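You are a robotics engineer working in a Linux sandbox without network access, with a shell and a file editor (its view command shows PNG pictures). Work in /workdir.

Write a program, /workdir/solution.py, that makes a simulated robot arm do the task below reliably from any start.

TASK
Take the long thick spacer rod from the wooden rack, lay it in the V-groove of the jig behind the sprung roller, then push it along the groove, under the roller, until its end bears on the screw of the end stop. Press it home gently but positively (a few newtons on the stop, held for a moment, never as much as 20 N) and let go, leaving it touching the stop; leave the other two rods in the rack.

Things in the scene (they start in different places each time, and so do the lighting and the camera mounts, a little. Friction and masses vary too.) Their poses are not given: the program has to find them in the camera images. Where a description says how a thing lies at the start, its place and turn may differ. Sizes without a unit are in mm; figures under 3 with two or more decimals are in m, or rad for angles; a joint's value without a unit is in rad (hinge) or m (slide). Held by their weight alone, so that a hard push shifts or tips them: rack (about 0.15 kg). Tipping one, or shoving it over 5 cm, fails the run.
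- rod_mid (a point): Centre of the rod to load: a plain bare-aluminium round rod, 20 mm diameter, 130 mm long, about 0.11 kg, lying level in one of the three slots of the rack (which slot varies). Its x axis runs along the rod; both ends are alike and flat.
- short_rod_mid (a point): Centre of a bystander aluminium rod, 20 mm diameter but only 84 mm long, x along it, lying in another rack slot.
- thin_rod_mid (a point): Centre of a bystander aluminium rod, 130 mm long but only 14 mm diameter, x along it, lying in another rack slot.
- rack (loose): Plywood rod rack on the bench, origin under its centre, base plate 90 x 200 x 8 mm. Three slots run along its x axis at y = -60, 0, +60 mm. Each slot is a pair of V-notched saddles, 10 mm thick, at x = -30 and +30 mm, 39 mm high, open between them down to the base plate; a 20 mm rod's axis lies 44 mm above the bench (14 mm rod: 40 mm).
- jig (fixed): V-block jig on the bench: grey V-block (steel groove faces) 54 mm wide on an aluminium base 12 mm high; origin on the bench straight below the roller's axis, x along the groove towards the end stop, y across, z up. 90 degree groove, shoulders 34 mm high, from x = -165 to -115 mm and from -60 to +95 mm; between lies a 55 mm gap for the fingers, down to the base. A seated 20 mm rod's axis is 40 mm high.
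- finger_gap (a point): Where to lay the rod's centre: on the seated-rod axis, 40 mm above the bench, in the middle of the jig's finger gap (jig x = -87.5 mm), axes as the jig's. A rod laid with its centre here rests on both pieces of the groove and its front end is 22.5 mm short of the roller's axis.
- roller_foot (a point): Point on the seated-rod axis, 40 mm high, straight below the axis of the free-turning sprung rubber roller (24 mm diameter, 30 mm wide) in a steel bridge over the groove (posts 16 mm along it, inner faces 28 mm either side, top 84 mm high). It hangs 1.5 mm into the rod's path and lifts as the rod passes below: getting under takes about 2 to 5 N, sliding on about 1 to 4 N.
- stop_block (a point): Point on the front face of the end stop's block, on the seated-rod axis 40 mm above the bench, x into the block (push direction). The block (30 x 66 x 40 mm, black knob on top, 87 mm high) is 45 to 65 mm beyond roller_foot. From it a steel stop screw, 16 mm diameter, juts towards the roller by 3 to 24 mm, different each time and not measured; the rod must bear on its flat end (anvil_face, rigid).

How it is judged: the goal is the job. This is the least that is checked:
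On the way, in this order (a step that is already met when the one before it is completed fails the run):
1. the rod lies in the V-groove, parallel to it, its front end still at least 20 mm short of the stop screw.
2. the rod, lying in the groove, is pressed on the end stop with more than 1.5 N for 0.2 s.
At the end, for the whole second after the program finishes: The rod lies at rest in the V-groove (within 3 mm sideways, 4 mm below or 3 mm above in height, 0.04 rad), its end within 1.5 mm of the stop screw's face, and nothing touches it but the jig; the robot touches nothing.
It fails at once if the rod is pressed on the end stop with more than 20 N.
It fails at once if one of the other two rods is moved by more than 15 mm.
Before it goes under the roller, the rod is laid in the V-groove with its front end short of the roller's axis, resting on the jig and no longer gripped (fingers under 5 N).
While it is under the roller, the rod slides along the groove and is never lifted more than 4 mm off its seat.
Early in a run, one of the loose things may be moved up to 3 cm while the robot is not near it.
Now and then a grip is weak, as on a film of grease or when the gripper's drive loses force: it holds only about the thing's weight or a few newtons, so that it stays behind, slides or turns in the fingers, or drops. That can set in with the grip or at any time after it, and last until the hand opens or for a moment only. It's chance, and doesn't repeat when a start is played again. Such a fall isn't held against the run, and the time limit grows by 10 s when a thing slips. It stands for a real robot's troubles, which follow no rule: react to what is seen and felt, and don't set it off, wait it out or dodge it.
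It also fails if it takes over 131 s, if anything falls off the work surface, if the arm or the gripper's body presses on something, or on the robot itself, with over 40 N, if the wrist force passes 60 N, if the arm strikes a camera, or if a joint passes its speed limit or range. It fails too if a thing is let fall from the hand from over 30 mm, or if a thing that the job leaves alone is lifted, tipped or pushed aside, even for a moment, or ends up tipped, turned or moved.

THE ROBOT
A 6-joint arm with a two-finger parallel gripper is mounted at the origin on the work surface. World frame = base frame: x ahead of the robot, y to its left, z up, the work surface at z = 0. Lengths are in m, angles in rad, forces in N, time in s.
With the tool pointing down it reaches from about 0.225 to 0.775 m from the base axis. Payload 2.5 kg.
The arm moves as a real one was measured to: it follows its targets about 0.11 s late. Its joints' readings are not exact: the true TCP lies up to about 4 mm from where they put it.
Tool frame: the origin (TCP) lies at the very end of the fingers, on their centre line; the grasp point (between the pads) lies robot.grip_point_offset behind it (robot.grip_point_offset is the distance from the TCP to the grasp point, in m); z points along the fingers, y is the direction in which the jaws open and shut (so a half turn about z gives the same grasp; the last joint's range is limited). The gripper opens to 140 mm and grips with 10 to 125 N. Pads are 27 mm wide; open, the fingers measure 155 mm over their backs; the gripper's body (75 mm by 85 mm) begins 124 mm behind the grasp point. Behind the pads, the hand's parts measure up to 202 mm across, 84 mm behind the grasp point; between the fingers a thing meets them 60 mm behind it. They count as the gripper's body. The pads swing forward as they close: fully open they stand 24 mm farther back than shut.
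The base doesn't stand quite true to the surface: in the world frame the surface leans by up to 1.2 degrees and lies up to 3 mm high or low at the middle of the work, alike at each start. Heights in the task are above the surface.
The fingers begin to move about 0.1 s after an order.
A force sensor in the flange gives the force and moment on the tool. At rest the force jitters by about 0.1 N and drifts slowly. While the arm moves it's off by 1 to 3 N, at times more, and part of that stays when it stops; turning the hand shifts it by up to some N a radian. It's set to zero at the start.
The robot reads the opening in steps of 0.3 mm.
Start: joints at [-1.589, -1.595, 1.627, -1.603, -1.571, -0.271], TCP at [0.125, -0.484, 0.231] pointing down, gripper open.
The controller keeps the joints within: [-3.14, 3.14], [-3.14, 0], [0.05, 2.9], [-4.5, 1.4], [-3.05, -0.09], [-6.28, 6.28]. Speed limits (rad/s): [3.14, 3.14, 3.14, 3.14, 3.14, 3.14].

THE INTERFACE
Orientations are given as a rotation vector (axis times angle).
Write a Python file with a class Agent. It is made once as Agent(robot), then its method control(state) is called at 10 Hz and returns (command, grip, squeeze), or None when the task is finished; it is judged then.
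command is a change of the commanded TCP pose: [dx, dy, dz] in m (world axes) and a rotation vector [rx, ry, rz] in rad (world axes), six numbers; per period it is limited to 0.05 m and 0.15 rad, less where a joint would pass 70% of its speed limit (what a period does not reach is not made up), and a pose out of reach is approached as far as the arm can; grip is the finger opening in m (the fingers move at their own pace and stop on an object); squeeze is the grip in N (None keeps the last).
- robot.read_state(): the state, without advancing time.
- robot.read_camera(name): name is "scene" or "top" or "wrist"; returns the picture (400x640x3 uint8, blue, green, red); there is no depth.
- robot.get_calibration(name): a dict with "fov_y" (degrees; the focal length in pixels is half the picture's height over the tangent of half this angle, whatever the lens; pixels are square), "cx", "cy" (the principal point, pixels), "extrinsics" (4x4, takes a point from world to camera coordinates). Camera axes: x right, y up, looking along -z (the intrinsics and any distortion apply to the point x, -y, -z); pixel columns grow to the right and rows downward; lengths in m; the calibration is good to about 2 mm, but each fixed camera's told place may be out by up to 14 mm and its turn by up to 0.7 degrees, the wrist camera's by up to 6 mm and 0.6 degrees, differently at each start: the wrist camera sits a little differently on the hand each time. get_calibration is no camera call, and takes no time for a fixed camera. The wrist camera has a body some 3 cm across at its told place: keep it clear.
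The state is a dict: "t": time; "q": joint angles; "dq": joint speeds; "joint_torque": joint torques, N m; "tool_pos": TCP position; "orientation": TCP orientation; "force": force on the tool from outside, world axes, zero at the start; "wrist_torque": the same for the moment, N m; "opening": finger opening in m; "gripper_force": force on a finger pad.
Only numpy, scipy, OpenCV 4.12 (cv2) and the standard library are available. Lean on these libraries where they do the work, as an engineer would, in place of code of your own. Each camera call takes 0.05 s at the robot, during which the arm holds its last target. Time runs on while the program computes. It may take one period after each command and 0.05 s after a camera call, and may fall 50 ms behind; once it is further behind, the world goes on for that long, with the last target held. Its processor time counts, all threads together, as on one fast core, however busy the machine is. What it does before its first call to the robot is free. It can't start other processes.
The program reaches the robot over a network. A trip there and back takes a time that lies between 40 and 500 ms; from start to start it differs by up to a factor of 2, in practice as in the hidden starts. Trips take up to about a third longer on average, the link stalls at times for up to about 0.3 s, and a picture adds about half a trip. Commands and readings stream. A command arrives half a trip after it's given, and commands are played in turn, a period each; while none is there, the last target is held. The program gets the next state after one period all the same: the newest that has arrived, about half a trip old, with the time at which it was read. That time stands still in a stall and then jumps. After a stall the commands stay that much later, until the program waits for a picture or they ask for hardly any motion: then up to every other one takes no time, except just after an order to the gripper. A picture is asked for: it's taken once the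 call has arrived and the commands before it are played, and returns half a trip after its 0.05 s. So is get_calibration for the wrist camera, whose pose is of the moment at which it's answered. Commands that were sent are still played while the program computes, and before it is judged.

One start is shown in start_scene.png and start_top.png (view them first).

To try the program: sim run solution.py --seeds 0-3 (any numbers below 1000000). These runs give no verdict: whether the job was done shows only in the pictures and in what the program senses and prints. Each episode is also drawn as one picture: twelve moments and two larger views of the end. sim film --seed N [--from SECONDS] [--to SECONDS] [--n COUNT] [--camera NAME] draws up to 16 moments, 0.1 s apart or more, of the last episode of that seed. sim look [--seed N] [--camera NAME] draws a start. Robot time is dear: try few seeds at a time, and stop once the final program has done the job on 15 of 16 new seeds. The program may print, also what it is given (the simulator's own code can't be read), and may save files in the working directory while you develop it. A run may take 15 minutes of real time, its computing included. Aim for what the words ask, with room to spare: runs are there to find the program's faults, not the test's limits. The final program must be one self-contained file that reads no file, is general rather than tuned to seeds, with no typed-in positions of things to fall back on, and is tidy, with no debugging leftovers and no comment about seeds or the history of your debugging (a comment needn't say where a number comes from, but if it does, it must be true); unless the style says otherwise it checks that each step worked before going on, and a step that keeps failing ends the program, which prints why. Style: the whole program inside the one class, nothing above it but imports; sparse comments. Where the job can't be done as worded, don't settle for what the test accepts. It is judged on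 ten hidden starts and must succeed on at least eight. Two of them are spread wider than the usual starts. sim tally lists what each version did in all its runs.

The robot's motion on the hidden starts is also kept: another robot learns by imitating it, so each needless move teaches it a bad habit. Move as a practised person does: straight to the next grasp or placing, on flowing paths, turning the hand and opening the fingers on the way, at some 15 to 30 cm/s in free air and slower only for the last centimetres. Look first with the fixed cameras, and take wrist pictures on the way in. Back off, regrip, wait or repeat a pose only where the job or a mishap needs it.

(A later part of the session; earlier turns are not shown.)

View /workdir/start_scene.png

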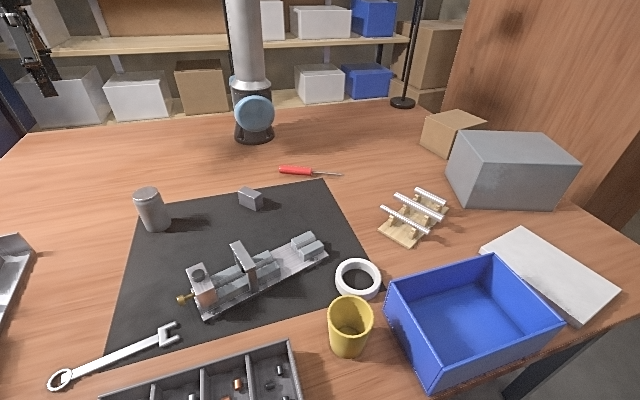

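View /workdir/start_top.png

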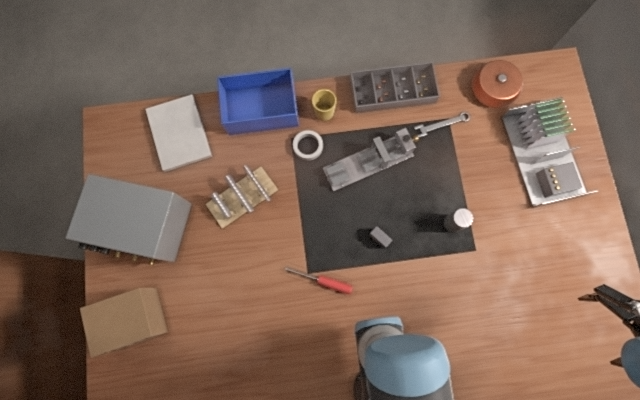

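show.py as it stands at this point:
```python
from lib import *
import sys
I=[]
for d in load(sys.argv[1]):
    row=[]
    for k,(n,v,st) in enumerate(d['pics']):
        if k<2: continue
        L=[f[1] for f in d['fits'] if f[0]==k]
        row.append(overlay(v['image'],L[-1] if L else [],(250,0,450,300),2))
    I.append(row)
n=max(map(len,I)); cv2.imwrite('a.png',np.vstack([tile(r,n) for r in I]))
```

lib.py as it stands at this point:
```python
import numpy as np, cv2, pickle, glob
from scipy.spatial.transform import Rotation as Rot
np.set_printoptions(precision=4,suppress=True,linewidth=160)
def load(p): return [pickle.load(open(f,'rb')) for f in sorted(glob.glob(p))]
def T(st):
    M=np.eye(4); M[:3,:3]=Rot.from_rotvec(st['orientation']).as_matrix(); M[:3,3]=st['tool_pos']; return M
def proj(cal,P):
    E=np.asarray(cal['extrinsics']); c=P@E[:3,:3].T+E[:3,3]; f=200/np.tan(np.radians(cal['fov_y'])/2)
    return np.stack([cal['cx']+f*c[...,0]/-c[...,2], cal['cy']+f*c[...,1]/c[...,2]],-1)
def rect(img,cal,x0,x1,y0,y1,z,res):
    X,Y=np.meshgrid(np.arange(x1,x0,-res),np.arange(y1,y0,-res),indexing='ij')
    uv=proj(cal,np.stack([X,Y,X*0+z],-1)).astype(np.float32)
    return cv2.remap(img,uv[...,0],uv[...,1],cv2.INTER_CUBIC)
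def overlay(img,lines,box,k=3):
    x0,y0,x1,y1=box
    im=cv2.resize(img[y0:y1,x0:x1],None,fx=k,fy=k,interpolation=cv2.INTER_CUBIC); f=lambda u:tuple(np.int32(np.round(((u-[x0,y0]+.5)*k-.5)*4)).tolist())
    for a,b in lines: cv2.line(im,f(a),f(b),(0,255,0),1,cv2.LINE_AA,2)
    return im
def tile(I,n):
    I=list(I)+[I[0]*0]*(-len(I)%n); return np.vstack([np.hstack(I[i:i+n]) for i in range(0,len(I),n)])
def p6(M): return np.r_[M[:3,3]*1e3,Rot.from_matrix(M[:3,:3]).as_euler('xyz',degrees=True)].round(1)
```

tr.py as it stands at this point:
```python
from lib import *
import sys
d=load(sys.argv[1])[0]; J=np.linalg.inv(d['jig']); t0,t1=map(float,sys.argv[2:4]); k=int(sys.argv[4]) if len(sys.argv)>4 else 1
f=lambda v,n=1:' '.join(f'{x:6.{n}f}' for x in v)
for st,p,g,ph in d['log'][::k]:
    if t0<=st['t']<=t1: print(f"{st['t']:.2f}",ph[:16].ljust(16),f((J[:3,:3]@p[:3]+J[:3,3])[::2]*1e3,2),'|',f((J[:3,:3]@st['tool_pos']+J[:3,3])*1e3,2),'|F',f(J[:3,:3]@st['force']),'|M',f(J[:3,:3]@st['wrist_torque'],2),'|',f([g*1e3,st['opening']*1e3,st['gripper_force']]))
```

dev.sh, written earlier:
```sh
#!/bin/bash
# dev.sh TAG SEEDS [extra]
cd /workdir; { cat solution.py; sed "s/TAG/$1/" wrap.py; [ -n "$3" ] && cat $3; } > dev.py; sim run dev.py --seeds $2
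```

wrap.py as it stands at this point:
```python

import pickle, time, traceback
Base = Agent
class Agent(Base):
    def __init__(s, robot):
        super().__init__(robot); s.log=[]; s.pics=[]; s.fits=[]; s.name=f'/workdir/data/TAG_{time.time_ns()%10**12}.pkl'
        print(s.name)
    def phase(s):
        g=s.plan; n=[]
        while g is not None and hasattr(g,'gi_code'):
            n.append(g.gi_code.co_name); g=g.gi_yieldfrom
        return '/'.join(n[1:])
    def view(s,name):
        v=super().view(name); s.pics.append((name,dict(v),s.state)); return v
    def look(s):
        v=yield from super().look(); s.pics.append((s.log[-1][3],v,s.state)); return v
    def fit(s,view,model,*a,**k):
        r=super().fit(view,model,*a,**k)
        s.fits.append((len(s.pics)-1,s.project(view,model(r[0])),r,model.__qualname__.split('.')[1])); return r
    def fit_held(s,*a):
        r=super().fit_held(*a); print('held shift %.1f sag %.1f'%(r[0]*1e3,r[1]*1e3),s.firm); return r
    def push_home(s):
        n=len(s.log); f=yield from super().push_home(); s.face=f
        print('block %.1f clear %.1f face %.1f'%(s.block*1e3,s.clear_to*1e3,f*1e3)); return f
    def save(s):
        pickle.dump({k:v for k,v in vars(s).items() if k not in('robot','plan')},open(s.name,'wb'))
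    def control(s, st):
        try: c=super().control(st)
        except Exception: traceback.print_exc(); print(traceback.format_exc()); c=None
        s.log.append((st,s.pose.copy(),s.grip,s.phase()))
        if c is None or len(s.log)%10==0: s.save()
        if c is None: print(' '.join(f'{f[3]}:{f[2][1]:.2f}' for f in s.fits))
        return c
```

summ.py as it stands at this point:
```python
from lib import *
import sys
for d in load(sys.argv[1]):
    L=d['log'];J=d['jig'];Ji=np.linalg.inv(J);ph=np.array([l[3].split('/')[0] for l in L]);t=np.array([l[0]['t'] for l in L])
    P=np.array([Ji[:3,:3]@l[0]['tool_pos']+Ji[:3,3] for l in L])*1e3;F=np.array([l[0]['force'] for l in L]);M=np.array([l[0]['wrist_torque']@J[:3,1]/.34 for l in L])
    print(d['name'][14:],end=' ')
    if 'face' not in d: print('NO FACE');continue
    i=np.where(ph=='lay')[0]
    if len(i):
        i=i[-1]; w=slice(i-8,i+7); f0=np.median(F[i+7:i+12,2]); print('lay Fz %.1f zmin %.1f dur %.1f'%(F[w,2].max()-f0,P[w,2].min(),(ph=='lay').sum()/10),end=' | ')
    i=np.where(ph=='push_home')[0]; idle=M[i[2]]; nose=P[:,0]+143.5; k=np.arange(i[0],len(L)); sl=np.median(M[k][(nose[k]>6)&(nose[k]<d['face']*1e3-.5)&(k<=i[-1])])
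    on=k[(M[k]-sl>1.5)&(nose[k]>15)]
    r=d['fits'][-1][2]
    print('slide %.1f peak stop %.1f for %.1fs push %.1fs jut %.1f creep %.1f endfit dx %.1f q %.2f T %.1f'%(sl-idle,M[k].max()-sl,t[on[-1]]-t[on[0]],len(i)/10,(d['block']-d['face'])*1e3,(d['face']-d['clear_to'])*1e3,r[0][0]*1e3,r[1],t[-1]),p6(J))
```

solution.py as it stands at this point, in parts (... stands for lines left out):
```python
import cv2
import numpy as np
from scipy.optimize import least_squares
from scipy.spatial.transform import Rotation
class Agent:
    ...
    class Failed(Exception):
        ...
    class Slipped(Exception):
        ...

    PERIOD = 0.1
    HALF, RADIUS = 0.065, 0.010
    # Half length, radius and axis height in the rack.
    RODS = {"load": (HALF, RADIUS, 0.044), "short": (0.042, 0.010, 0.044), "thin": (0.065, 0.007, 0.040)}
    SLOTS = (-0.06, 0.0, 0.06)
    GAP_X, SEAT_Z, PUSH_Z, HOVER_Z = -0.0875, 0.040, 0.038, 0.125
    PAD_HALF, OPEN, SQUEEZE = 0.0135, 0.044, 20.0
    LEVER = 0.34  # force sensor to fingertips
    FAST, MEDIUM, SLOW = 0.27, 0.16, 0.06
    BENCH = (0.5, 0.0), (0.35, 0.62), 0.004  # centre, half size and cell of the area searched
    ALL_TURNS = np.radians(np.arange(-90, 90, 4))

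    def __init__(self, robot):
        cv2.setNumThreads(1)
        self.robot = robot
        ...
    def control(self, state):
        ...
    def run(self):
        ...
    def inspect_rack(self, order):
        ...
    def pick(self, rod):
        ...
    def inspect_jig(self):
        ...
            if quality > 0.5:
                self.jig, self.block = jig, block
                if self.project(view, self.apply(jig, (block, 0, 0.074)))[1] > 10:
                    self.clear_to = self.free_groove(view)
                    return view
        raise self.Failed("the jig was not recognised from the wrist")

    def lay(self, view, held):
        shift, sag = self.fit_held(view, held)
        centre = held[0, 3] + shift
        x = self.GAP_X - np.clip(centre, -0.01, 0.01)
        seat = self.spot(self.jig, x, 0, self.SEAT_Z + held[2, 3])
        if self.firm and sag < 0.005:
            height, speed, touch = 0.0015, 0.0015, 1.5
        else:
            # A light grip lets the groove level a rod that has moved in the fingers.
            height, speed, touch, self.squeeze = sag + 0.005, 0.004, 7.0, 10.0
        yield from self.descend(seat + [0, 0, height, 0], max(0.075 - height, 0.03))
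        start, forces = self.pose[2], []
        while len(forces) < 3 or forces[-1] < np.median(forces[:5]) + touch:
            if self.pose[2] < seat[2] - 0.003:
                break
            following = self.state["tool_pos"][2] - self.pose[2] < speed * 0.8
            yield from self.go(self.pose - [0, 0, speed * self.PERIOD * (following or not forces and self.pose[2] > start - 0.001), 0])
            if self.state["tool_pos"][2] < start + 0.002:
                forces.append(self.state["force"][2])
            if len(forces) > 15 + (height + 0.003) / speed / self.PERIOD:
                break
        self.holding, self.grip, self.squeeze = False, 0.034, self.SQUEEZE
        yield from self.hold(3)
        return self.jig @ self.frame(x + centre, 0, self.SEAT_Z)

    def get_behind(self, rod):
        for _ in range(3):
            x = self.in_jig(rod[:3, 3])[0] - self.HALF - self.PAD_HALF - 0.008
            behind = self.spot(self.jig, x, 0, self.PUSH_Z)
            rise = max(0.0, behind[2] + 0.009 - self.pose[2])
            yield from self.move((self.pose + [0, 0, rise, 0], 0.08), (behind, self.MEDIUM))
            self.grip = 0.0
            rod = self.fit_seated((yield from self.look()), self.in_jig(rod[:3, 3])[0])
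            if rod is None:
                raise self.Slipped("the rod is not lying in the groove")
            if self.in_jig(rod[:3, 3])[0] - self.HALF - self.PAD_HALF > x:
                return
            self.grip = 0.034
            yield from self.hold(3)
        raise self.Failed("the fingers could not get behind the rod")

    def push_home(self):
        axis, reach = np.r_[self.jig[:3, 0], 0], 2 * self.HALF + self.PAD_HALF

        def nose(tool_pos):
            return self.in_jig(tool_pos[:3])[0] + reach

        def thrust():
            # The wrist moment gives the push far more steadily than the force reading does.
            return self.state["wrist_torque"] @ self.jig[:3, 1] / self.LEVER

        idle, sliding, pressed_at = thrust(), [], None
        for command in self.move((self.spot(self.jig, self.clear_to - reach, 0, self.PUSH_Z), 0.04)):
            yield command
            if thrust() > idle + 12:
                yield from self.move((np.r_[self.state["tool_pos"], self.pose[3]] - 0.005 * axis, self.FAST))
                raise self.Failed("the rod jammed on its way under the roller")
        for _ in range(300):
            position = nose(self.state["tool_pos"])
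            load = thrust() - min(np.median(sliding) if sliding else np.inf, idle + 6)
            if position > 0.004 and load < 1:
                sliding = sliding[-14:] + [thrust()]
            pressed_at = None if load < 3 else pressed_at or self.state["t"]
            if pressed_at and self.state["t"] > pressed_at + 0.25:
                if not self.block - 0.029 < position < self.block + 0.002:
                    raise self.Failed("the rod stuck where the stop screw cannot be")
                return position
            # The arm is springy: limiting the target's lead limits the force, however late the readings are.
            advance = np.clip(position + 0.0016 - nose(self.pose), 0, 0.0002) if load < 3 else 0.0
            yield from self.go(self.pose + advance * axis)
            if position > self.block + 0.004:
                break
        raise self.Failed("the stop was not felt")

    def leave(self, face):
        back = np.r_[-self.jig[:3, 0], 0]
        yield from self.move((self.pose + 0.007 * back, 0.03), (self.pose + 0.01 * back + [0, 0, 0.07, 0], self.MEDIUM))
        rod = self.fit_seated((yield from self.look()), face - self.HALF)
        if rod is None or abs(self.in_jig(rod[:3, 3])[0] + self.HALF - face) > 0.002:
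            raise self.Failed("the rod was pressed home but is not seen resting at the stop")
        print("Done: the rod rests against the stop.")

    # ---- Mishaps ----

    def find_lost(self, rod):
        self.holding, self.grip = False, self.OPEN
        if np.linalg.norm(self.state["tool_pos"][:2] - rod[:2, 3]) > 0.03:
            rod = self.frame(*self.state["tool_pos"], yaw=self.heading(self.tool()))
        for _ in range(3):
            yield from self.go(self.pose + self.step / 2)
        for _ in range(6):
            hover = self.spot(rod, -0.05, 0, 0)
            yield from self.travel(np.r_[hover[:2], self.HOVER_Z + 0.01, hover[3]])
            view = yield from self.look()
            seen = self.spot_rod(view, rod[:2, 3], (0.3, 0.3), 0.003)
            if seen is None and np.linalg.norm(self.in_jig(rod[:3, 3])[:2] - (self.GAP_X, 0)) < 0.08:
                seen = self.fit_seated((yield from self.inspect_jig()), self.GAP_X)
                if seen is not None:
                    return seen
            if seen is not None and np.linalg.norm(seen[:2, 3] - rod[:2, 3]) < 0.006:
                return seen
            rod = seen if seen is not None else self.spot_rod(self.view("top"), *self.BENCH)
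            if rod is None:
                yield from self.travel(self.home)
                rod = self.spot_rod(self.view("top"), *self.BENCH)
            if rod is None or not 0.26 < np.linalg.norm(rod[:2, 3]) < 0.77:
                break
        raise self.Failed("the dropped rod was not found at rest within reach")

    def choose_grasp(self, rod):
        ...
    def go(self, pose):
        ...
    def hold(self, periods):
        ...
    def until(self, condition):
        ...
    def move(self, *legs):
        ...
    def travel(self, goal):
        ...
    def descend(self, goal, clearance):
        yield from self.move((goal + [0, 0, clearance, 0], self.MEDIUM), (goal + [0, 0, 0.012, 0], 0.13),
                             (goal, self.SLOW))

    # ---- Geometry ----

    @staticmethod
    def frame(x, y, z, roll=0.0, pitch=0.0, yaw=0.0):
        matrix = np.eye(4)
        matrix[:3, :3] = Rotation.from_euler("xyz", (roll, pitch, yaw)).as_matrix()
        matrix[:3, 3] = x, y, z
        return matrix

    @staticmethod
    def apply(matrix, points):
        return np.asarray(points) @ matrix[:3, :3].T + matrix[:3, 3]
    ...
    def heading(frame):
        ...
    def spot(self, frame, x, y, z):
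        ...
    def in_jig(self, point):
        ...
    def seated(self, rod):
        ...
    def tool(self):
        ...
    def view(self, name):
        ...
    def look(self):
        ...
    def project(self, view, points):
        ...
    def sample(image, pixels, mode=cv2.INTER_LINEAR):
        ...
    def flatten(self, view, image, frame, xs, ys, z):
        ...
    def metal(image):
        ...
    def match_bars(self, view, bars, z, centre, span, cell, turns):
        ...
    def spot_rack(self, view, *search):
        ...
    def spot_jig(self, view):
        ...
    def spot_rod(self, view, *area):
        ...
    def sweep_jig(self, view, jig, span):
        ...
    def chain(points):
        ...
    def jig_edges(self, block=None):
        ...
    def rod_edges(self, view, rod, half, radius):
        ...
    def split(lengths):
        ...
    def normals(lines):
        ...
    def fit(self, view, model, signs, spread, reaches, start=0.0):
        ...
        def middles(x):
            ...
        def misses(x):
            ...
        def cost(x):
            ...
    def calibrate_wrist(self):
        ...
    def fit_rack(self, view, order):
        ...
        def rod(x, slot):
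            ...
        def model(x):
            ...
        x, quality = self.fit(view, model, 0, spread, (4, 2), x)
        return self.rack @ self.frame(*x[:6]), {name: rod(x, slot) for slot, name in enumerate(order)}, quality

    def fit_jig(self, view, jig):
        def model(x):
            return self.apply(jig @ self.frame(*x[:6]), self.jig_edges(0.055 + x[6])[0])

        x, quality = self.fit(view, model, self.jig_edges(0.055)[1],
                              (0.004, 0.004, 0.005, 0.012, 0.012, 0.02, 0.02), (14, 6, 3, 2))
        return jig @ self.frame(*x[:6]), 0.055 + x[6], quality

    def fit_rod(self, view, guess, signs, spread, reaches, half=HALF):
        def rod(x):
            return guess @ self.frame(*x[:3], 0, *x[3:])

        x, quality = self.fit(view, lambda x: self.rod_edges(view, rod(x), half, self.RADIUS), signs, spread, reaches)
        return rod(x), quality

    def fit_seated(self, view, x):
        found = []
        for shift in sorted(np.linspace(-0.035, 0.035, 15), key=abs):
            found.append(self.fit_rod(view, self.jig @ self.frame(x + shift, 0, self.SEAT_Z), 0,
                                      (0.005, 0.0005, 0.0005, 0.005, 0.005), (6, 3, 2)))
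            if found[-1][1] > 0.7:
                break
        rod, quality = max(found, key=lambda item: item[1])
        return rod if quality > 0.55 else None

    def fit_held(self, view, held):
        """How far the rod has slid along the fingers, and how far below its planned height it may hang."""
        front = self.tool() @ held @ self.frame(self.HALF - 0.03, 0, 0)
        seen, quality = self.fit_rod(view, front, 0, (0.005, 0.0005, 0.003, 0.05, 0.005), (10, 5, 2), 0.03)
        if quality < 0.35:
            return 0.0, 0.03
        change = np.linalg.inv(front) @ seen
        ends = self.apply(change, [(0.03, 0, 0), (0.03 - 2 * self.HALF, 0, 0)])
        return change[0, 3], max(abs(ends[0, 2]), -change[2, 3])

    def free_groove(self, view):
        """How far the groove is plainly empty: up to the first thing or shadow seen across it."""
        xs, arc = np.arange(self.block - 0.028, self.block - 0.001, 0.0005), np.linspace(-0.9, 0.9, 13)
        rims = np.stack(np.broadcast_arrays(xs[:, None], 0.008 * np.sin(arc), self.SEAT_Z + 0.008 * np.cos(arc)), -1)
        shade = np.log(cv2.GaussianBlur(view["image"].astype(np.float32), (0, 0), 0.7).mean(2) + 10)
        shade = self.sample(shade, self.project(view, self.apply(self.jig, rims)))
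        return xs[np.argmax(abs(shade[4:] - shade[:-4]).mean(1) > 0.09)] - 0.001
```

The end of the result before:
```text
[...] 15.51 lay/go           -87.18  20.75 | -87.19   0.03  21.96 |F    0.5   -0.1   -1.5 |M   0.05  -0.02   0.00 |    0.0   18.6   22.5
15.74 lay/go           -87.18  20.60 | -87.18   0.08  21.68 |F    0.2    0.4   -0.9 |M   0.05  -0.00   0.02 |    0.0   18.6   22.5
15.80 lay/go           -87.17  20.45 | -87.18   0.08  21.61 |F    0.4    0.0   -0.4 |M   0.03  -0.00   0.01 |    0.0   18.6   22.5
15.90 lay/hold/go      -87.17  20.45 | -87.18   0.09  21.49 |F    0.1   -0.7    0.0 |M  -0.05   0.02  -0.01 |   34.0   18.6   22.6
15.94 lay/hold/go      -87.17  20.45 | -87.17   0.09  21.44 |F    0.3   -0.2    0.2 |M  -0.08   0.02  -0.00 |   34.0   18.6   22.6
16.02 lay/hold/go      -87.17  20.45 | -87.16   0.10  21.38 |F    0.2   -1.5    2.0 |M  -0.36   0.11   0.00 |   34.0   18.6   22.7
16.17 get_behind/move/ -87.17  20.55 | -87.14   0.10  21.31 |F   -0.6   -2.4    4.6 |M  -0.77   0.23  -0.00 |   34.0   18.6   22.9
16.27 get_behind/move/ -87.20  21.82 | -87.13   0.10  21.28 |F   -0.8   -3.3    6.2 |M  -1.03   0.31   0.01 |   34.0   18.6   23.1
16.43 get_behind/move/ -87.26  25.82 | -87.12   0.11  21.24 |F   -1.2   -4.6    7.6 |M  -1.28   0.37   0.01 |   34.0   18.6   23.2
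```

```bash
cd /workdir; python3 - <<'E'
s=open('solution.py').read()
def sub(a,b,new):
    global s
    i=s.index(a); j=s.index(b,i) if b else len(s); s=s[:i]+new+s[j:]
def rep(a,b):
    global s
    assert a in s,a; s=s.replace(a,b)
sub("    def lay(self","    def push_home",'''    def lay(self, view, held):
        shift, sag = self.fit_held(view, held)
        centre = held[0, 3] + shift
        x = self.GAP_X - np.clip(centre, -0.01, 0.01)
        seat = self.spot(self.jig, x, 0, self.SEAT_Z + held[2, 3])
        height = 0.002 if self.firm and sag < 0.012 else sag + 0.007
        yield from self.descend(seat + [0, 0, height, 0], max(0.075 - height, 0.03))
        # A light grip lets the groove level a rod that has moved in the fingers.
        self.squeeze = 10.0
        yield from self.feel_down(seat[2] + 0.0025, 0.005, 7.0)
        yield from self.feel_down(seat[2] - 0.003, 0.0018, 1.3)
        self.holding, self.grip, self.squeeze = False, self.AJAR, self.SQUEEZE
        yield from self.hold(3)
        return self.jig @ self.frame(x + centre, 0, self.SEAT_Z)

    def get_behind(self, rod):
        centre = self.in_jig(rod[:3, 3])[0]
        for _ in range(3):
            x = centre - self.HALF - self.PAD_HALF - 0.007
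            behind = self.spot(self.jig, x, 0, self.PUSH_Z)
            rise = max(0.0, behind[2] + 0.009 - self.pose[2])
            yield from self.move((self.pose + [0, 0, rise, 0], 0.08), (behind, self.MEDIUM))
            self.grip = 0.0
            centre = self.find_seated((yield from self.look()), *self.LAID)
            if centre is None:
                raise self.Slipped("the rod is not lying in the groove")
            if centre - self.HALF - self.PAD_HALF > x + 0.001:
                return
            self.grip = self.AJAR
            yield from self.hold(3)
        raise self.Failed("the fingers could not get behind the rod")

''')
sub("        idle, sliding, pressed_at","    # ---- Mishaps",'''        idle, sliding, pressed_at, extra = thrust(), [], None, 0.0
        for command in self.move((self.spot(self.jig, self.clear_to - reach, 0, self.PUSH_Z), 0.04)):
            yield command
            if thrust() > idle + 12:
                yield from self.move((np.r_[self.state["tool_pos"], self.pose[3]] - 0.005 * axis, self.FAST))
                raise self.Failed("the rod jammed on its way under the roller")
        for _ in range(400):
            position = nose(self.state["tool_pos"])
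            friction = np.median(sliding) if sliding else 5.5
            load = thrust() - idle - friction
            if position > 0.002 and load < 1:
                sliding = sliding[-20:] + [thrust() - idle]
            pressed_at = None if load < 3 else pressed_at or self.state["t"]
            if pressed_at and self.state["t"] > pressed_at + 0.25:
                if position < self.block - 0.029:
                    raise self.Failed("the rod stuck short of the stop screw")
                return position
            if position > self.block + 0.003:
                break
            # The arm is springy: limiting the target's lead limits the force, however late the readings are.
            extra = min(extra + 0.1, 4.0) if load > 1 else 0.0
            lead = (friction + 6.0 + extra) / self.STIFFNESS
            advance = np.clip(position + lead - nose(self.pose), 0, 0.0002) if load < 3 else 0.0
            yield from self.go(self.pose + advance * axis)
        raise self.Failed("the stop was not felt")

    def leave(self, face):
        back = np.r_[-self.jig[:3, 0], 0]
        yield from self.move((self.pose + 0.007 * back, 0.03), (self.pose + 0.01 * back + [0, 0, 0.07, 0], self.MEDIUM))
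        centre = face - self.HALF
        if self.find_seated((yield from self.look()), centre - 0.0015, centre + 0.0015) is None:
            raise self.Failed("the rod was pressed home but is not seen resting at the stop")
        print("Done: the rod rests against the stop.")

''')
rep('''    PAD_HALF, OPEN, SQUEEZE = 0.0135, 0.044, 20.0
    LEVER = 0.34  # force sensor to fingertips
''','''    LAID = -0.125, -0.074  # where along the jig a laid rod's centre can be
    PAD_HALF, OPEN, AJAR, SQUEEZE = 0.0135, 0.044, 0.034, 20.0
    LEVER = 0.34  # force sensor to fingertips
    STIFFNESS = 6500.0  # N/m, sideways at the fingertips
''')
rep('''                seen = self.fit_seated((yield from self.inspect_jig()), self.GAP_X)
                if seen is not None:
                    return seen
''','''                centre = self.find_seated((yield from self.inspect_jig()), *self.LAID)
                if centre is not None:
                    return self.jig @ self.frame(centre, 0, self.SEAT_Z)
''')
rep('''                             (goal, self.SLOW))

''','''                             (goal, self.SLOW))
        self.support = []

    def feel_down(self, floor, speed, touch):
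        for _ in range(150):
            lead = self.state["tool_pos"][2] - self.pose[2]
            if lead < 0.005:
                self.support.append(self.state["force"][2])
            if self.pose[2] <= floor or len(self.support) > 4 and (
                    np.mean(self.support[-2:]) > np.median(self.support[:7]) + touch):
                return
            yield from self.go(self.pose - [0, 0, speed * self.PERIOD * (lead < 0.8 * speed), 0])

''')
rep('''        x, quality = self.fit(view, model, self.jig_edges(0.055)[1],
''','''        # In linear light the blur does not make the bright metal look larger, and so nearer.
        view = dict(view, image=255 * (view["image"] / np.float32(255)) ** 2.2)
        x, quality = self.fit(view, model, self.jig_edges(0.055)[1],
''')
sub("    def fit_seated(","    def fit_held","")
sub("    def free_groove(",None,'''    def rim_contrast(self, view, xs, radius):
        """How sharply the picture changes across a round end lying in the groove at each x; NaN if out of view."""
        arc = np.linspace(-0.9, 0.9, 13)
        rims = np.stack(np.broadcast_arrays(xs[:, None], radius * np.sin(arc), self.SEAT_Z + radius * np.cos(arc)), -1)
        shade = np.log(cv2.GaussianBlur(view["image"].astype(np.float32), (0, 0), 0.7).mean(2) + 10)
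        near, far = (self.project(view, self.apply(self.jig, rims + [dx, 0, 0])) for dx in (-0.001, 0.001))
        contrast = abs(self.sample(shade, near) - self.sample(shade, far)).mean(1)
        return np.where(far[..., 1].min(1) > 0, contrast, np.nan)

    def find_seated(self, view, low, high):
        xs = np.arange(low, high, 0.0005)
        rear, front = (self.rim_contrast(view, xs + end, self.RADIUS) for end in (-self.HALF, self.HALF))
        scores = np.where(np.fmin(rear, front) > 0.06, rear * np.nan_to_num(front, nan=0.2), 0)
        return xs[scores.argmax()] if scores.max() > 0.01 else None

    def free_groove(self, view):
        """How far the groove is plainly empty: up to the first edge or shadow across it."""
        xs = np.arange(self.block - 0.027, self.block - 0.002, 0.0005)
        return xs[np.argmax(self.rim_contrast(view, xs, 0.008) > 0.09)] - 0.001
''')
open('solution.py','w').write(s)
w=open('wrap.py').read()
w=w.replace("    def save(s):",'''    def find_seated(s,v,*a):
        r=super().find_seated(v,*a); print('seated',r and (round(float(r)*1e3,1),s.rim_contrast(v,np.r_[r-.065,r+.065],.01).round(2))); return r
    def save(s):''')
open('wrap.py','w').write(w)
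m=open('summ.py').read().replace(" endfit dx %.1f q %.2f","").replace("r[0][0]*1e3,r[1],","");open('summ.py','w').write(m)
E
./dev.sh r3 5-10 | grep -v drawn; python3 summ.py 'data/r3*'; python3 show.py 'data/r3*'; python3 -c "
import cv2,numpy as np
a=cv2.imread('a.png');h=len(a)//2;cv2.imwrite('a.png',cv2.resize(np.hstack([a[:h],a[h:]]),None,fx=.6,fy=.6,interpolation=cv2.INTER_AREA))"
```

View /workdir/a.png

```text
seed 5: ran (26.42 s, 0.57 s of it while the program computed)
  peaks (forces smoothed over 0.04 s; joint_speed as a share of its limit): {'wrist_N': 7.33, 'joint_speed': 0.3}
  printed:
    /workdir/data/r3_543289756372.pkl
    held shift 0.4 sag 1.0 True
    seated (-87.5, array([0.7 , 0.36], dtype=float32))
    block 46.6 clear 20.1 face 23.8
    seated (-41.2, array([0.14, 0.29], dtype=float32))
    Done: the rod rests against the stop.
    calibrate_wrist:0.99 fit_rack:0.64 fit_rack:0.78 fit_jig:0.90 fit_rod:0.63
seed 6: ran (29.66 s, 0.57 s of it while the program computed)
  peaks (forces smoothed over 0.04 s; joint_speed as a share of its limit): {'wrist_N': 9.39, 'joint_speed': 0.3}
  printed:
    /workdir/data/r3_543213951678.pkl
    held shift 0.8 sag 2.1 True
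    seated (-88.0, array([0.59, 0.3 ], dtype=float32))
    block 65.3 clear 47.8 face 55.6
    seated (-10.4, array([0.14, 0.3 ], dtype=float32))
    Done: the rod rests against the stop.
    calibrate_wrist:1.00 fit_rack:0.65 fit_rack:0.76 fit_jig:0.90 fit_rod:0.72
seed 7: ran (28.92 s, 0.61 s of it while the program computed)
  peaks (forces smoothed over 0.04 s; joint_speed as a share of its limit): {'wrist_N': 7.11, 'joint_speed': 0.27}
  printed:
    /workdir/data/r3_543266147995.pkl
    held shift 1.4 sag 1.3 True
    seated (-87.5, array([0.71, 0.34], dtype=float32))
    block 51.9 clear 36.4 face 44.5
    seated (-21.5, array([0.16, 0.39], dtype=float32))
    Done: the rod rests against the stop.
    calibrate_wrist:1.00 fit_rack:0.72 fit_rack:0.89 fit_jig:0.85 fit_rod:0.64
seed 8: ran (24.87 s, 0.57 s of it while the program computed)
  peaks (forces smoothed over 0.04 s; joint_speed as a share of its limit): {'wrist_N': 8.11, 'joint_speed': 0.27}
  printed:
    /workdir/data/r3_543292900744.pkl
    held shift -0.5 sag 0.8 True
    seated (-86.5, array([0.64, 0.19], dtype=float32))
    block 63.0 clear 35.0 face 41.1
    seated (-24.4, array([0.2, 0.3], dtype=float32))
    Done: the rod rests against the stop.
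    calibrate_wrist:1.00 fit_rack:0.78 fit_rack:0.83 fit_jig:0.90 fit_rod:0.54
seed 9: ran (26.95 s, 0.59 s of it while the program computed)
  peaks (forces smoothed over 0.04 s; joint_speed as a share of its limit): {'wrist_N': 9.86, 'joint_speed': 0.3}
  printed:
    /workdir/data/r3_581962351943.pkl
    held shift -0.7 sag 1.3 True
    seated (-87.0, array([0.26, 0.19], dtype=float32))
    block 60.4 clear 32.9 face 35.4
    seated (-29.6, array([0.12, 0.17], dtype=float32))
    Done: the rod rests against the stop.
    calibrate_wrist:0.94 fit_rack:0.60 fit_rack:0.71 fit_jig:0.94 fit_rod:0.69
seed 10: ran (35.24 s, 0.49 s of it while the program computed)
  peaks (forces smoothed over 0.04 s; joint_speed as a share of its limit): {'wrist_N': 12.06, 'joint_speed': 0.3}
  printed:
    /workdir/data/r3_582690669893.pkl
    held shift 0.1 sag 0.3 True
    seated (-87.5, array([0.7, 0.5], dtype=float32))
    block 56.2 clear 29.7 face 40.3
    seated (-24.7, array([0.16, 0.31], dtype=float32))
    Done: the rod rests against the stop.
    calibrate_wrist:1.00 fit_rack:0.67 fit_rack:0.86 fit_jig:0.84 fit_rod:0.81
6 run
r3_543213951678.pkl lay Fz 8.4 zmin 21.9 dur 2.9 | slide 1.4 peak stop 5.0 for 1.1s push 9.6s jut 9.6 creep 7.9 T 27.5 [ 643.5 -139.1   -4.7   -0.7    0.1  -93.8]
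r3_543266147995.pkl lay Fz 2.9 zmin 21.2 dur 3.4 | slide 1.8 peak stop 4.9 for 1.2s push 9.0s jut 7.4 creep 8.1 T 26.9 [644.8 -99.9  -4.9  -1.2   0.5 -99.1]
r3_543289756372.pkl lay Fz 6.1 zmin 21.5 dur 3.1 | slide 1.8 peak stop 5.1 for 1.2s push 5.8s jut 22.8 creep 3.7 T 24.3 [ 643.1 -136.5   -5.8   -0.9    0.4  -97.2]
r3_543292900744.pkl lay Fz 6.7 zmin 22.1 dur 2.9 | slide 1.3 peak stop 5.5 for 0.9s push 6.9s jut 22.0 creep 6.0 T 23.0 [ 645.5 -152.2   -4.8   -1.2    0.8  -79.7]
r3_581962351943.pkl lay Fz 4.8 zmin 21.9 dur 3.1 | slide 1.3 peak stop 6.7 for 1.4s push 5.6s jut 25.0 creep 2.5 T 24.7 [ 511.4 -140.4   -3.4   -0.8    0.3  -80.2]
r3_582690669893.pkl lay Fz 10.6 zmin 19.4 dur 4.4 | slide 1.4 peak stop 5.2 for 1.2s push 12.3s jut 15.9 creep 10.6 T 32.9 [ 604.  -146.1   -3.5   -0.8    0.4 -101.9]
```

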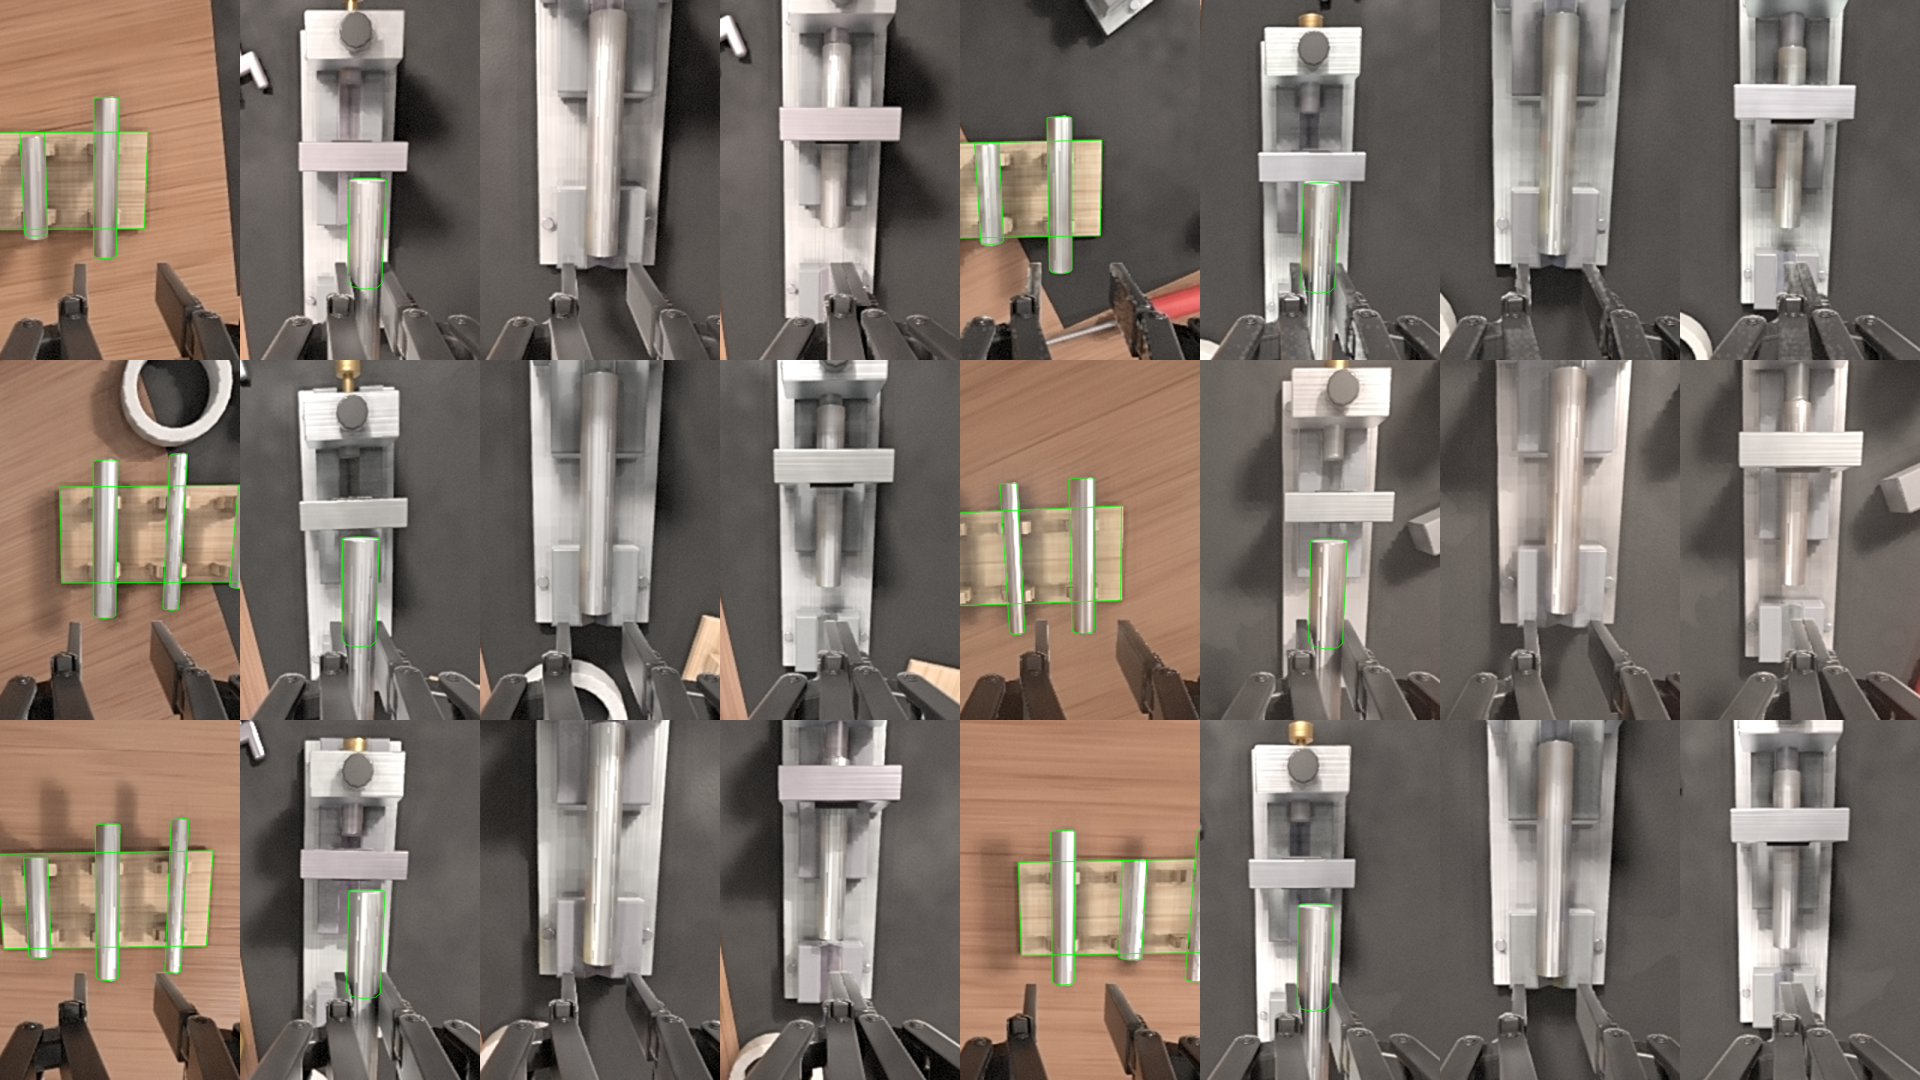

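```bash
cd /workdir; cat > t6.py <<'E'
from lib import *
import sys
from solution import Agent
a=Agent(None)
for d in load(sys.argv[1]):
    if 'face' not in d: continue
    a.jig=d['jig']; v=[p[1] for p in d['pics'] if 'inspect_jig' in p[0]][-1]
    xs=d['face']+np.arange(-14,9)*.001; c=a.rim_contrast(v,xs,.008)
    print(' '.join(('[%2d]' if i==14 else '%2d')%(x*100) if xs[i]>d['block']-.028 else ' .' for i,x in enumerate(c)),'jut %.0f'%((d['block']-d['face'])*1e3))
E
python3 t6.py 'data/r[23]*'
cat > drop.py <<'E'

Logged = Agent
class Agent(Logged):
    n=0; done=False
    def control(s, st):
        c=super().control(st)
        if c is not None and s.holding and not s.done:
            if s.n==0: s.at=WHEN[int(s.rack[0,3]*1e6)%len(WHEN)]; print('drop at',s.at)
            s.n+=1
            if s.at<=s.n<s.at+3: return c[0],.03,c[2]
        if s.n and not s.holding: s.done=True
        return c
E
(cat drop.py; echo "WHEN=[12,15,18]") > d1.py; ./dev.sh d1 11-13 d1.py | cut -c1-400; python3 summ.py 'data/d1*'
```

```text
 1  0  0  0  0  2  5  6  3  3  8  8 17 26 [15]  2  3  1  0  0  1  4  6 jut 12
 .  .  .  .  .  7  3  2  6  7  4  8 28 48 [37]  8  4  5  3  4  7  8  7 jut 18
 1  1  1  0  1  1  3  7  5  3 16 23 13  4 [ 4]  3  5  2  7 18 18  9  3 jut 5
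 3  1  2  1  6  8  3  4  9 10  5 13 32 29 [14]  5  1  6  9  8  3  8 23 jut 8
 1  1  1  0  0  1  4  9 11  5  8 20 17  7 [ 5]  4  1  1  4  9 14 13  3 jut 10
 3  2  1  2  2  1  5 11 13  6 12 35 34 15 [ 8]  3  6 11 10  1 20 29 20 jut 7
 .  .  .  .  .  .  .  .  .  6  3 12 35 39 [28] 17  5  3  3  4  3  0  2 jut 23
 .  .  .  .  .  .  .  .  8  9  2 12 31 35 [25] 10  2  1  2  3  2  1  2 jut 22
 .  .  .  .  .  .  .  .  .  .  .  .  5 19 [26] 25 17  4  6  5  2  1  2 jut 25
 .  .  2  4  8  6  2  1  4  8  6  6 25 35 [29] 15  3  5  7  7  4  1  0 jut 16
seed 11: ran (45.88 s, 1.4 s of it while the program computed)
  peaks (forces smoothed over 0.04 s; joint_speed as a share of its limit): {'wrist_N': 8.27, 'joint_speed': 0.3}
  printed:
    /workdir/data/d1_648679436632.pkl
    drop at 18
    Recovering: the rod slipped out of the fingers
    Recovering: the rod slipped out of the fingers
    held shift 0.6 sag 0.5 False
    seated (-87.5, array([0.5 , 0.23], dtype=float32))
    block 55.9 clear 37.4 face 44.7
    seated (-20.8, array([0.2, 0.2], dtype=float32))
    Done: the rod rests against the stop.
    calibrate_wrist:1.00 fit_rack:0.69 fit_rack:0.75 fit_rod:0.57 fit_rod:0.84 fit_rod:0.00 fit_rod:0.00 fit_rod:0.00 fit_rod:0.00 fit_rod:0.00 fit_rod:0.00 fit_rod:0.00 fit_rod:0.00 fit_rod:0.12 fit_rod:0.25 fit_rod:0.63 fit_rod:0.64 fit_rod:0.52 fit_rod:0.59 fit_rod:0.43 fit_rod:0.45 fit_rod:0.35 fit_rod:0.44 fit_rod:0.48 fit_rod:0.59 fit_rod:0.56 fit_rod:0.59 fit_rod:0.55 fit_rod:0.81 fit_rod:0
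seed 12: ran (14.71 s, 1.03 s of it while the program computed)
  peaks (forces smoothed over 0.04 s; joint_speed as a share of its limit): {'wrist_N': 2.32, 'joint_speed': 0.45}
  printed:
    /workdir/data/d1_648772532039.pkl
    drop at 15
    Recovering: the rod slipped out of the fingers
    Stopped: the dropped rod was not found at rest within reach
    calibrate_wrist:1.00 fit_rack:0.93 fit_rack:0.85 fit_rod:0.54 fit_rod:0.65 fit_rod:0.25 fit_rod:0.42 fit_rod:0.53 fit_rod:0.59 fit_rod:0.47 fit_rod:0.55 fit_rod:0.44 fit_rod:0.54 fit_rod:0.45 fit_rod:0.68 fit_rod:0.61 fit_rod:0.60 fit_rod:0.15 fit_rod:0.27 fit_rod:0.39 fit_rod:0.51 fit_rod:0.48 fit_rod:0.56 fit_rod:0.14 fit_rod:0.23 fit_rod:0.77 fit_rod:0.74
seed 13: ran (33.47 s, 1.17 s of it while the program computed)
  peaks (forces smoothed over 0.04 s; joint_speed as a share of its limit): {'wrist_N': 6.7, 'joint_speed': 0.26}
  printed:
    /workdir/data/d1_648736634343.pkl
    drop at 12
    Recovering: the rod slipped out of the fingers
    held shift -0.6 sag 2.1 False
    seated (-88.0, array([0.35, 0.27], dtype=float32))
    block 47.6 clear 38.6 face 41.5
    seated (-23.0, array([0.1 , 0.22], dtype=float32))
    Done: the rod rests against the stop.
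    calibrate_wrist:0.97 fit_rack:0.71 fit_rack:0.78 fit_rod:0.83 fit_rod:0.91 fit_rod:0.00 fit_rod:0.00 fit_rod:0.00 fit_rod:0.00 fit_rod:0.00 fit_rod:0.00 fit_rod:0.64 fit_rod:0.50 fit_rod:0.00 fit_rod:0.00 fit_rod:0.83 fit_rod:1.00 fit_rod:0.00 fit_rod:0.00 fit_rod:0.20 fit_rod:0.28 fit_rod:0.40 fit_rod:0.71 fit_rod:0.00 fit_rod:0.00 fit_rod:0.71 fit_rod:0.69 fit_jig:0.93 fit_rod:0.67
seed 11 drawn, picture: /workdir/pics/film_30_11.png
seed 12 drawn, picture: /workdir/pics/film_30_12.png
seed 13 drawn, picture: /workdir/pics/film_30_13.png
3 run
d1_648679436632.pkl lay Fz 4.2 zmin 35.7 dur 3.7 | slide 1.6 peak stop 6.3 for 1.2s push 9.3s jut 11.2 creep 7.3 T 43.6 [ 425.6  -52.2   -1.9   -1.4    0.7 -105.7]
d1_648736634343.pkl lay Fz 5.0 zmin 35.5 dur 3.5 | slide 1.3 peak stop 5.0 for 1.1s push 5.5s jut 6.0 creep 3.0 T 31.4 [ 634.  -113.6   -4.9   -1.     0.2  -97.8]
d1_648772532039.pkl NO FACE
```

```bash
cd /workdir; cat > show2.py <<'E'
from lib import *
import sys
I=[]
for d in load(sys.argv[1]):
    for k,(n,v,st) in enumerate(d['pics']):
        if k<2 or not(n=='top' or 'find_lost' in n): continue
        F=[f for f in d['fits'] if f[0]==k][1::2]
        im=overlay(v['image'],max(F,key=lambda f:f[2][1])[1] if F else [],(0,0,640,400),1)
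        cv2.putText(im,f"{d['name'][-9:-4]} {st['t']:.1f}",(5,20),0,.7,(0,255,255),2); I.append(im)
cv2.imwrite('a.png',tile(I,3))
E
python3 show2.py 'data/d1*'; python3 tr.py data/d1_648679436632.pkl 14 22 2
```

View /workdir/a.png

```text
14.36 find_lost/travel -208.37 133.05 | -194.93 -52.11 133.24 |F    0.4    0.2   -0.3 |M  -0.01  -0.01  -0.01 |   44.0   44.1    0.0
14.60 find_lost/travel -244.65 132.54 | -194.93 -52.12 133.24 |F    0.8    0.0   -0.5 |M  -0.02  -0.01  -0.00 |   44.0   44.1    0.0
14.77 find_lost/travel -270.61 132.18 | -195.04 -52.11 133.24 |F    0.7    0.1   -0.2 |M  -0.02  -0.01  -0.00 |   44.0   44.1    0.0
14.99 find_lost/travel -273.64 132.14 | -203.12 -52.38 133.15 |F    1.8    0.1    0.1 |M   0.00  -0.16  -0.02 |   44.0   44.1    0.0
15.11 pick/descend/mov -273.56 131.98 | -217.90 -52.91 133.02 |F   -1.0    0.7    0.4 |M  -0.02   0.25   0.01 |   44.0   44.1    0.0
16.54 pick/descend/mov -269.56 123.50 | -273.64 -55.40 132.14 |F    0.9    1.1    0.6 |M  -0.01  -0.03  -0.01 |   44.0   44.1    0.0
16.70 pick/descend/mov -258.47  99.95 | -273.64 -55.40 132.14 |F    0.6    1.5    0.5 |M  -0.00  -0.03  -0.01 |   44.0   44.1    0.0
16.92 pick/descend/mov -246.49  74.20 | -273.55 -55.32 132.03 |F    0.7    0.9    0.6 |M  -0.01  -0.03  -0.01 |   44.0   44.1    0.0
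17.11 pick/descend/mov -239.07  48.35 | -271.86 -53.09 128.28 |F    0.0    0.1    0.5 |M  -0.03   0.01   0.01 |   44.0   44.1    0.0
17.25 pick/descend/mov -238.07  23.37 | -266.61 -46.59 117.02 |F    0.4   -0.1    0.4 |M  -0.05   0.02   0.00 |   44.0   44.1    0.0
17.53 pick/descend/mov -237.87   7.18 | -250.12 -26.85  81.87 |F   -0.8    2.0    0.7 |M   0.00  -0.04   0.01 |   44.0   44.1    0.0
17.74 pick/descend/mov -237.81   2.73 | -240.66 -15.46  54.96 |F    0.9    1.3    1.1 |M   0.05  -0.06  -0.01 |   44.0   44.1    0.0
17.93 pick/until/hold/ -237.81   2.62 | -238.27 -12.48  30.60 |F    0.6    0.7    1.0 |M   0.00  -0.02  -0.01 |    0.0   44.1    0.0
18.10 pick/until/hold/ -237.81   2.62 | -237.91 -12.11  13.75 |F    0.4    0.2    0.1 |M  -0.01  -0.02   0.01 |    0.0   44.1    0.0
18.26 pick/until/hold/ -237.81   2.62 | -237.81 -11.87   5.28 |F    0.1    1.2   -0.5 |M  -0.01  -0.03   0.01 |    0.0   44.1    0.0
18.54 pick/until/hold/ -237.81   2.62 | -237.80 -11.76   2.64 |F    0.4    0.7    1.2 |M  -0.01  -0.02   0.00 |    0.0   44.1    0.0
18.72 inspect_jig/trav -237.81   2.70 | -237.92 -11.57   2.81 |F   -0.4    0.8    3.0 |M  -0.04   0.08  -0.01 |    0.0   18.6   19.9
18.93 inspect_jig/trav -237.88   7.86 | -237.84 -11.66   2.71 |F    0.0    1.1    0.5 |M   0.07   0.00  -0.00 |    0.0   19.7    4.1
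19.12 inspect_jig/trav -238.22  34.48 | -237.82 -11.70   2.66 |F    0.1    0.8    0.8 |M   0.05  -0.01   0.00 |    0.0   19.7    2.7
19.28 inspect_jig/trav -238.04  73.42 | -237.81 -11.72   2.68 |F   -0.5    1.0    0.1 |M   0.07  -0.01  -0.00 |    0.0   19.7    2.6
19.52 inspect_jig/trav -220.16  99.68 | -237.80 -12.00   7.01 |F    0.0    0.5   -0.6 |M  -0.01  -0.01   0.01 |    0.0   19.7    2.5
19.71 find_lost/go     -190.84 107.51 | -238.09 -12.45  27.84 |F    1.2    0.1   -0.6 |M  -0.01  -0.02  -0.00 |   44.0    0.0    0.0
19.93 find_lost/go     -183.52 109.46 | -238.22 -13.19  62.59 |F    0.8    0.8    0.3 |M  -0.03   0.04  -0.00 |   44.0    0.0    0.0
20.13 find_lost/travel -187.61 110.53 | -226.11 -13.57  94.05 |F   -1.6    1.6   -0.2 |M  -0.03   0.15   0.01 |   44.0    0.0    0.0
20.28 find_lost/travel -219.60 118.87 | -202.66 -13.61 104.27 |F    0.5   -0.7    2.1 |M  -0.02  -0.14   0.00 |   44.0    0.0    0.0
20.53 find_lost/travel -259.88 129.38 | -185.27 -13.74 109.04 |F    0.3    0.0    0.7 |M  -0.01  -0.09  -0.01 |   44.0   44.1    0.0
20.74 find_lost/travel -270.65 132.19 | -186.09 -14.98 110.11 |F    1.1    1.0   -0.5 |M   0.07  -0.19  -0.00 |   44.0   44.1    0.0
20.89 find_lost/look/l -270.71 132.21 | -201.24 -21.88 114.02 |F    2.6    0.2   -0.8 |M   0.05  -0.15  -0.01 |   44.0   44.1    0.0
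```

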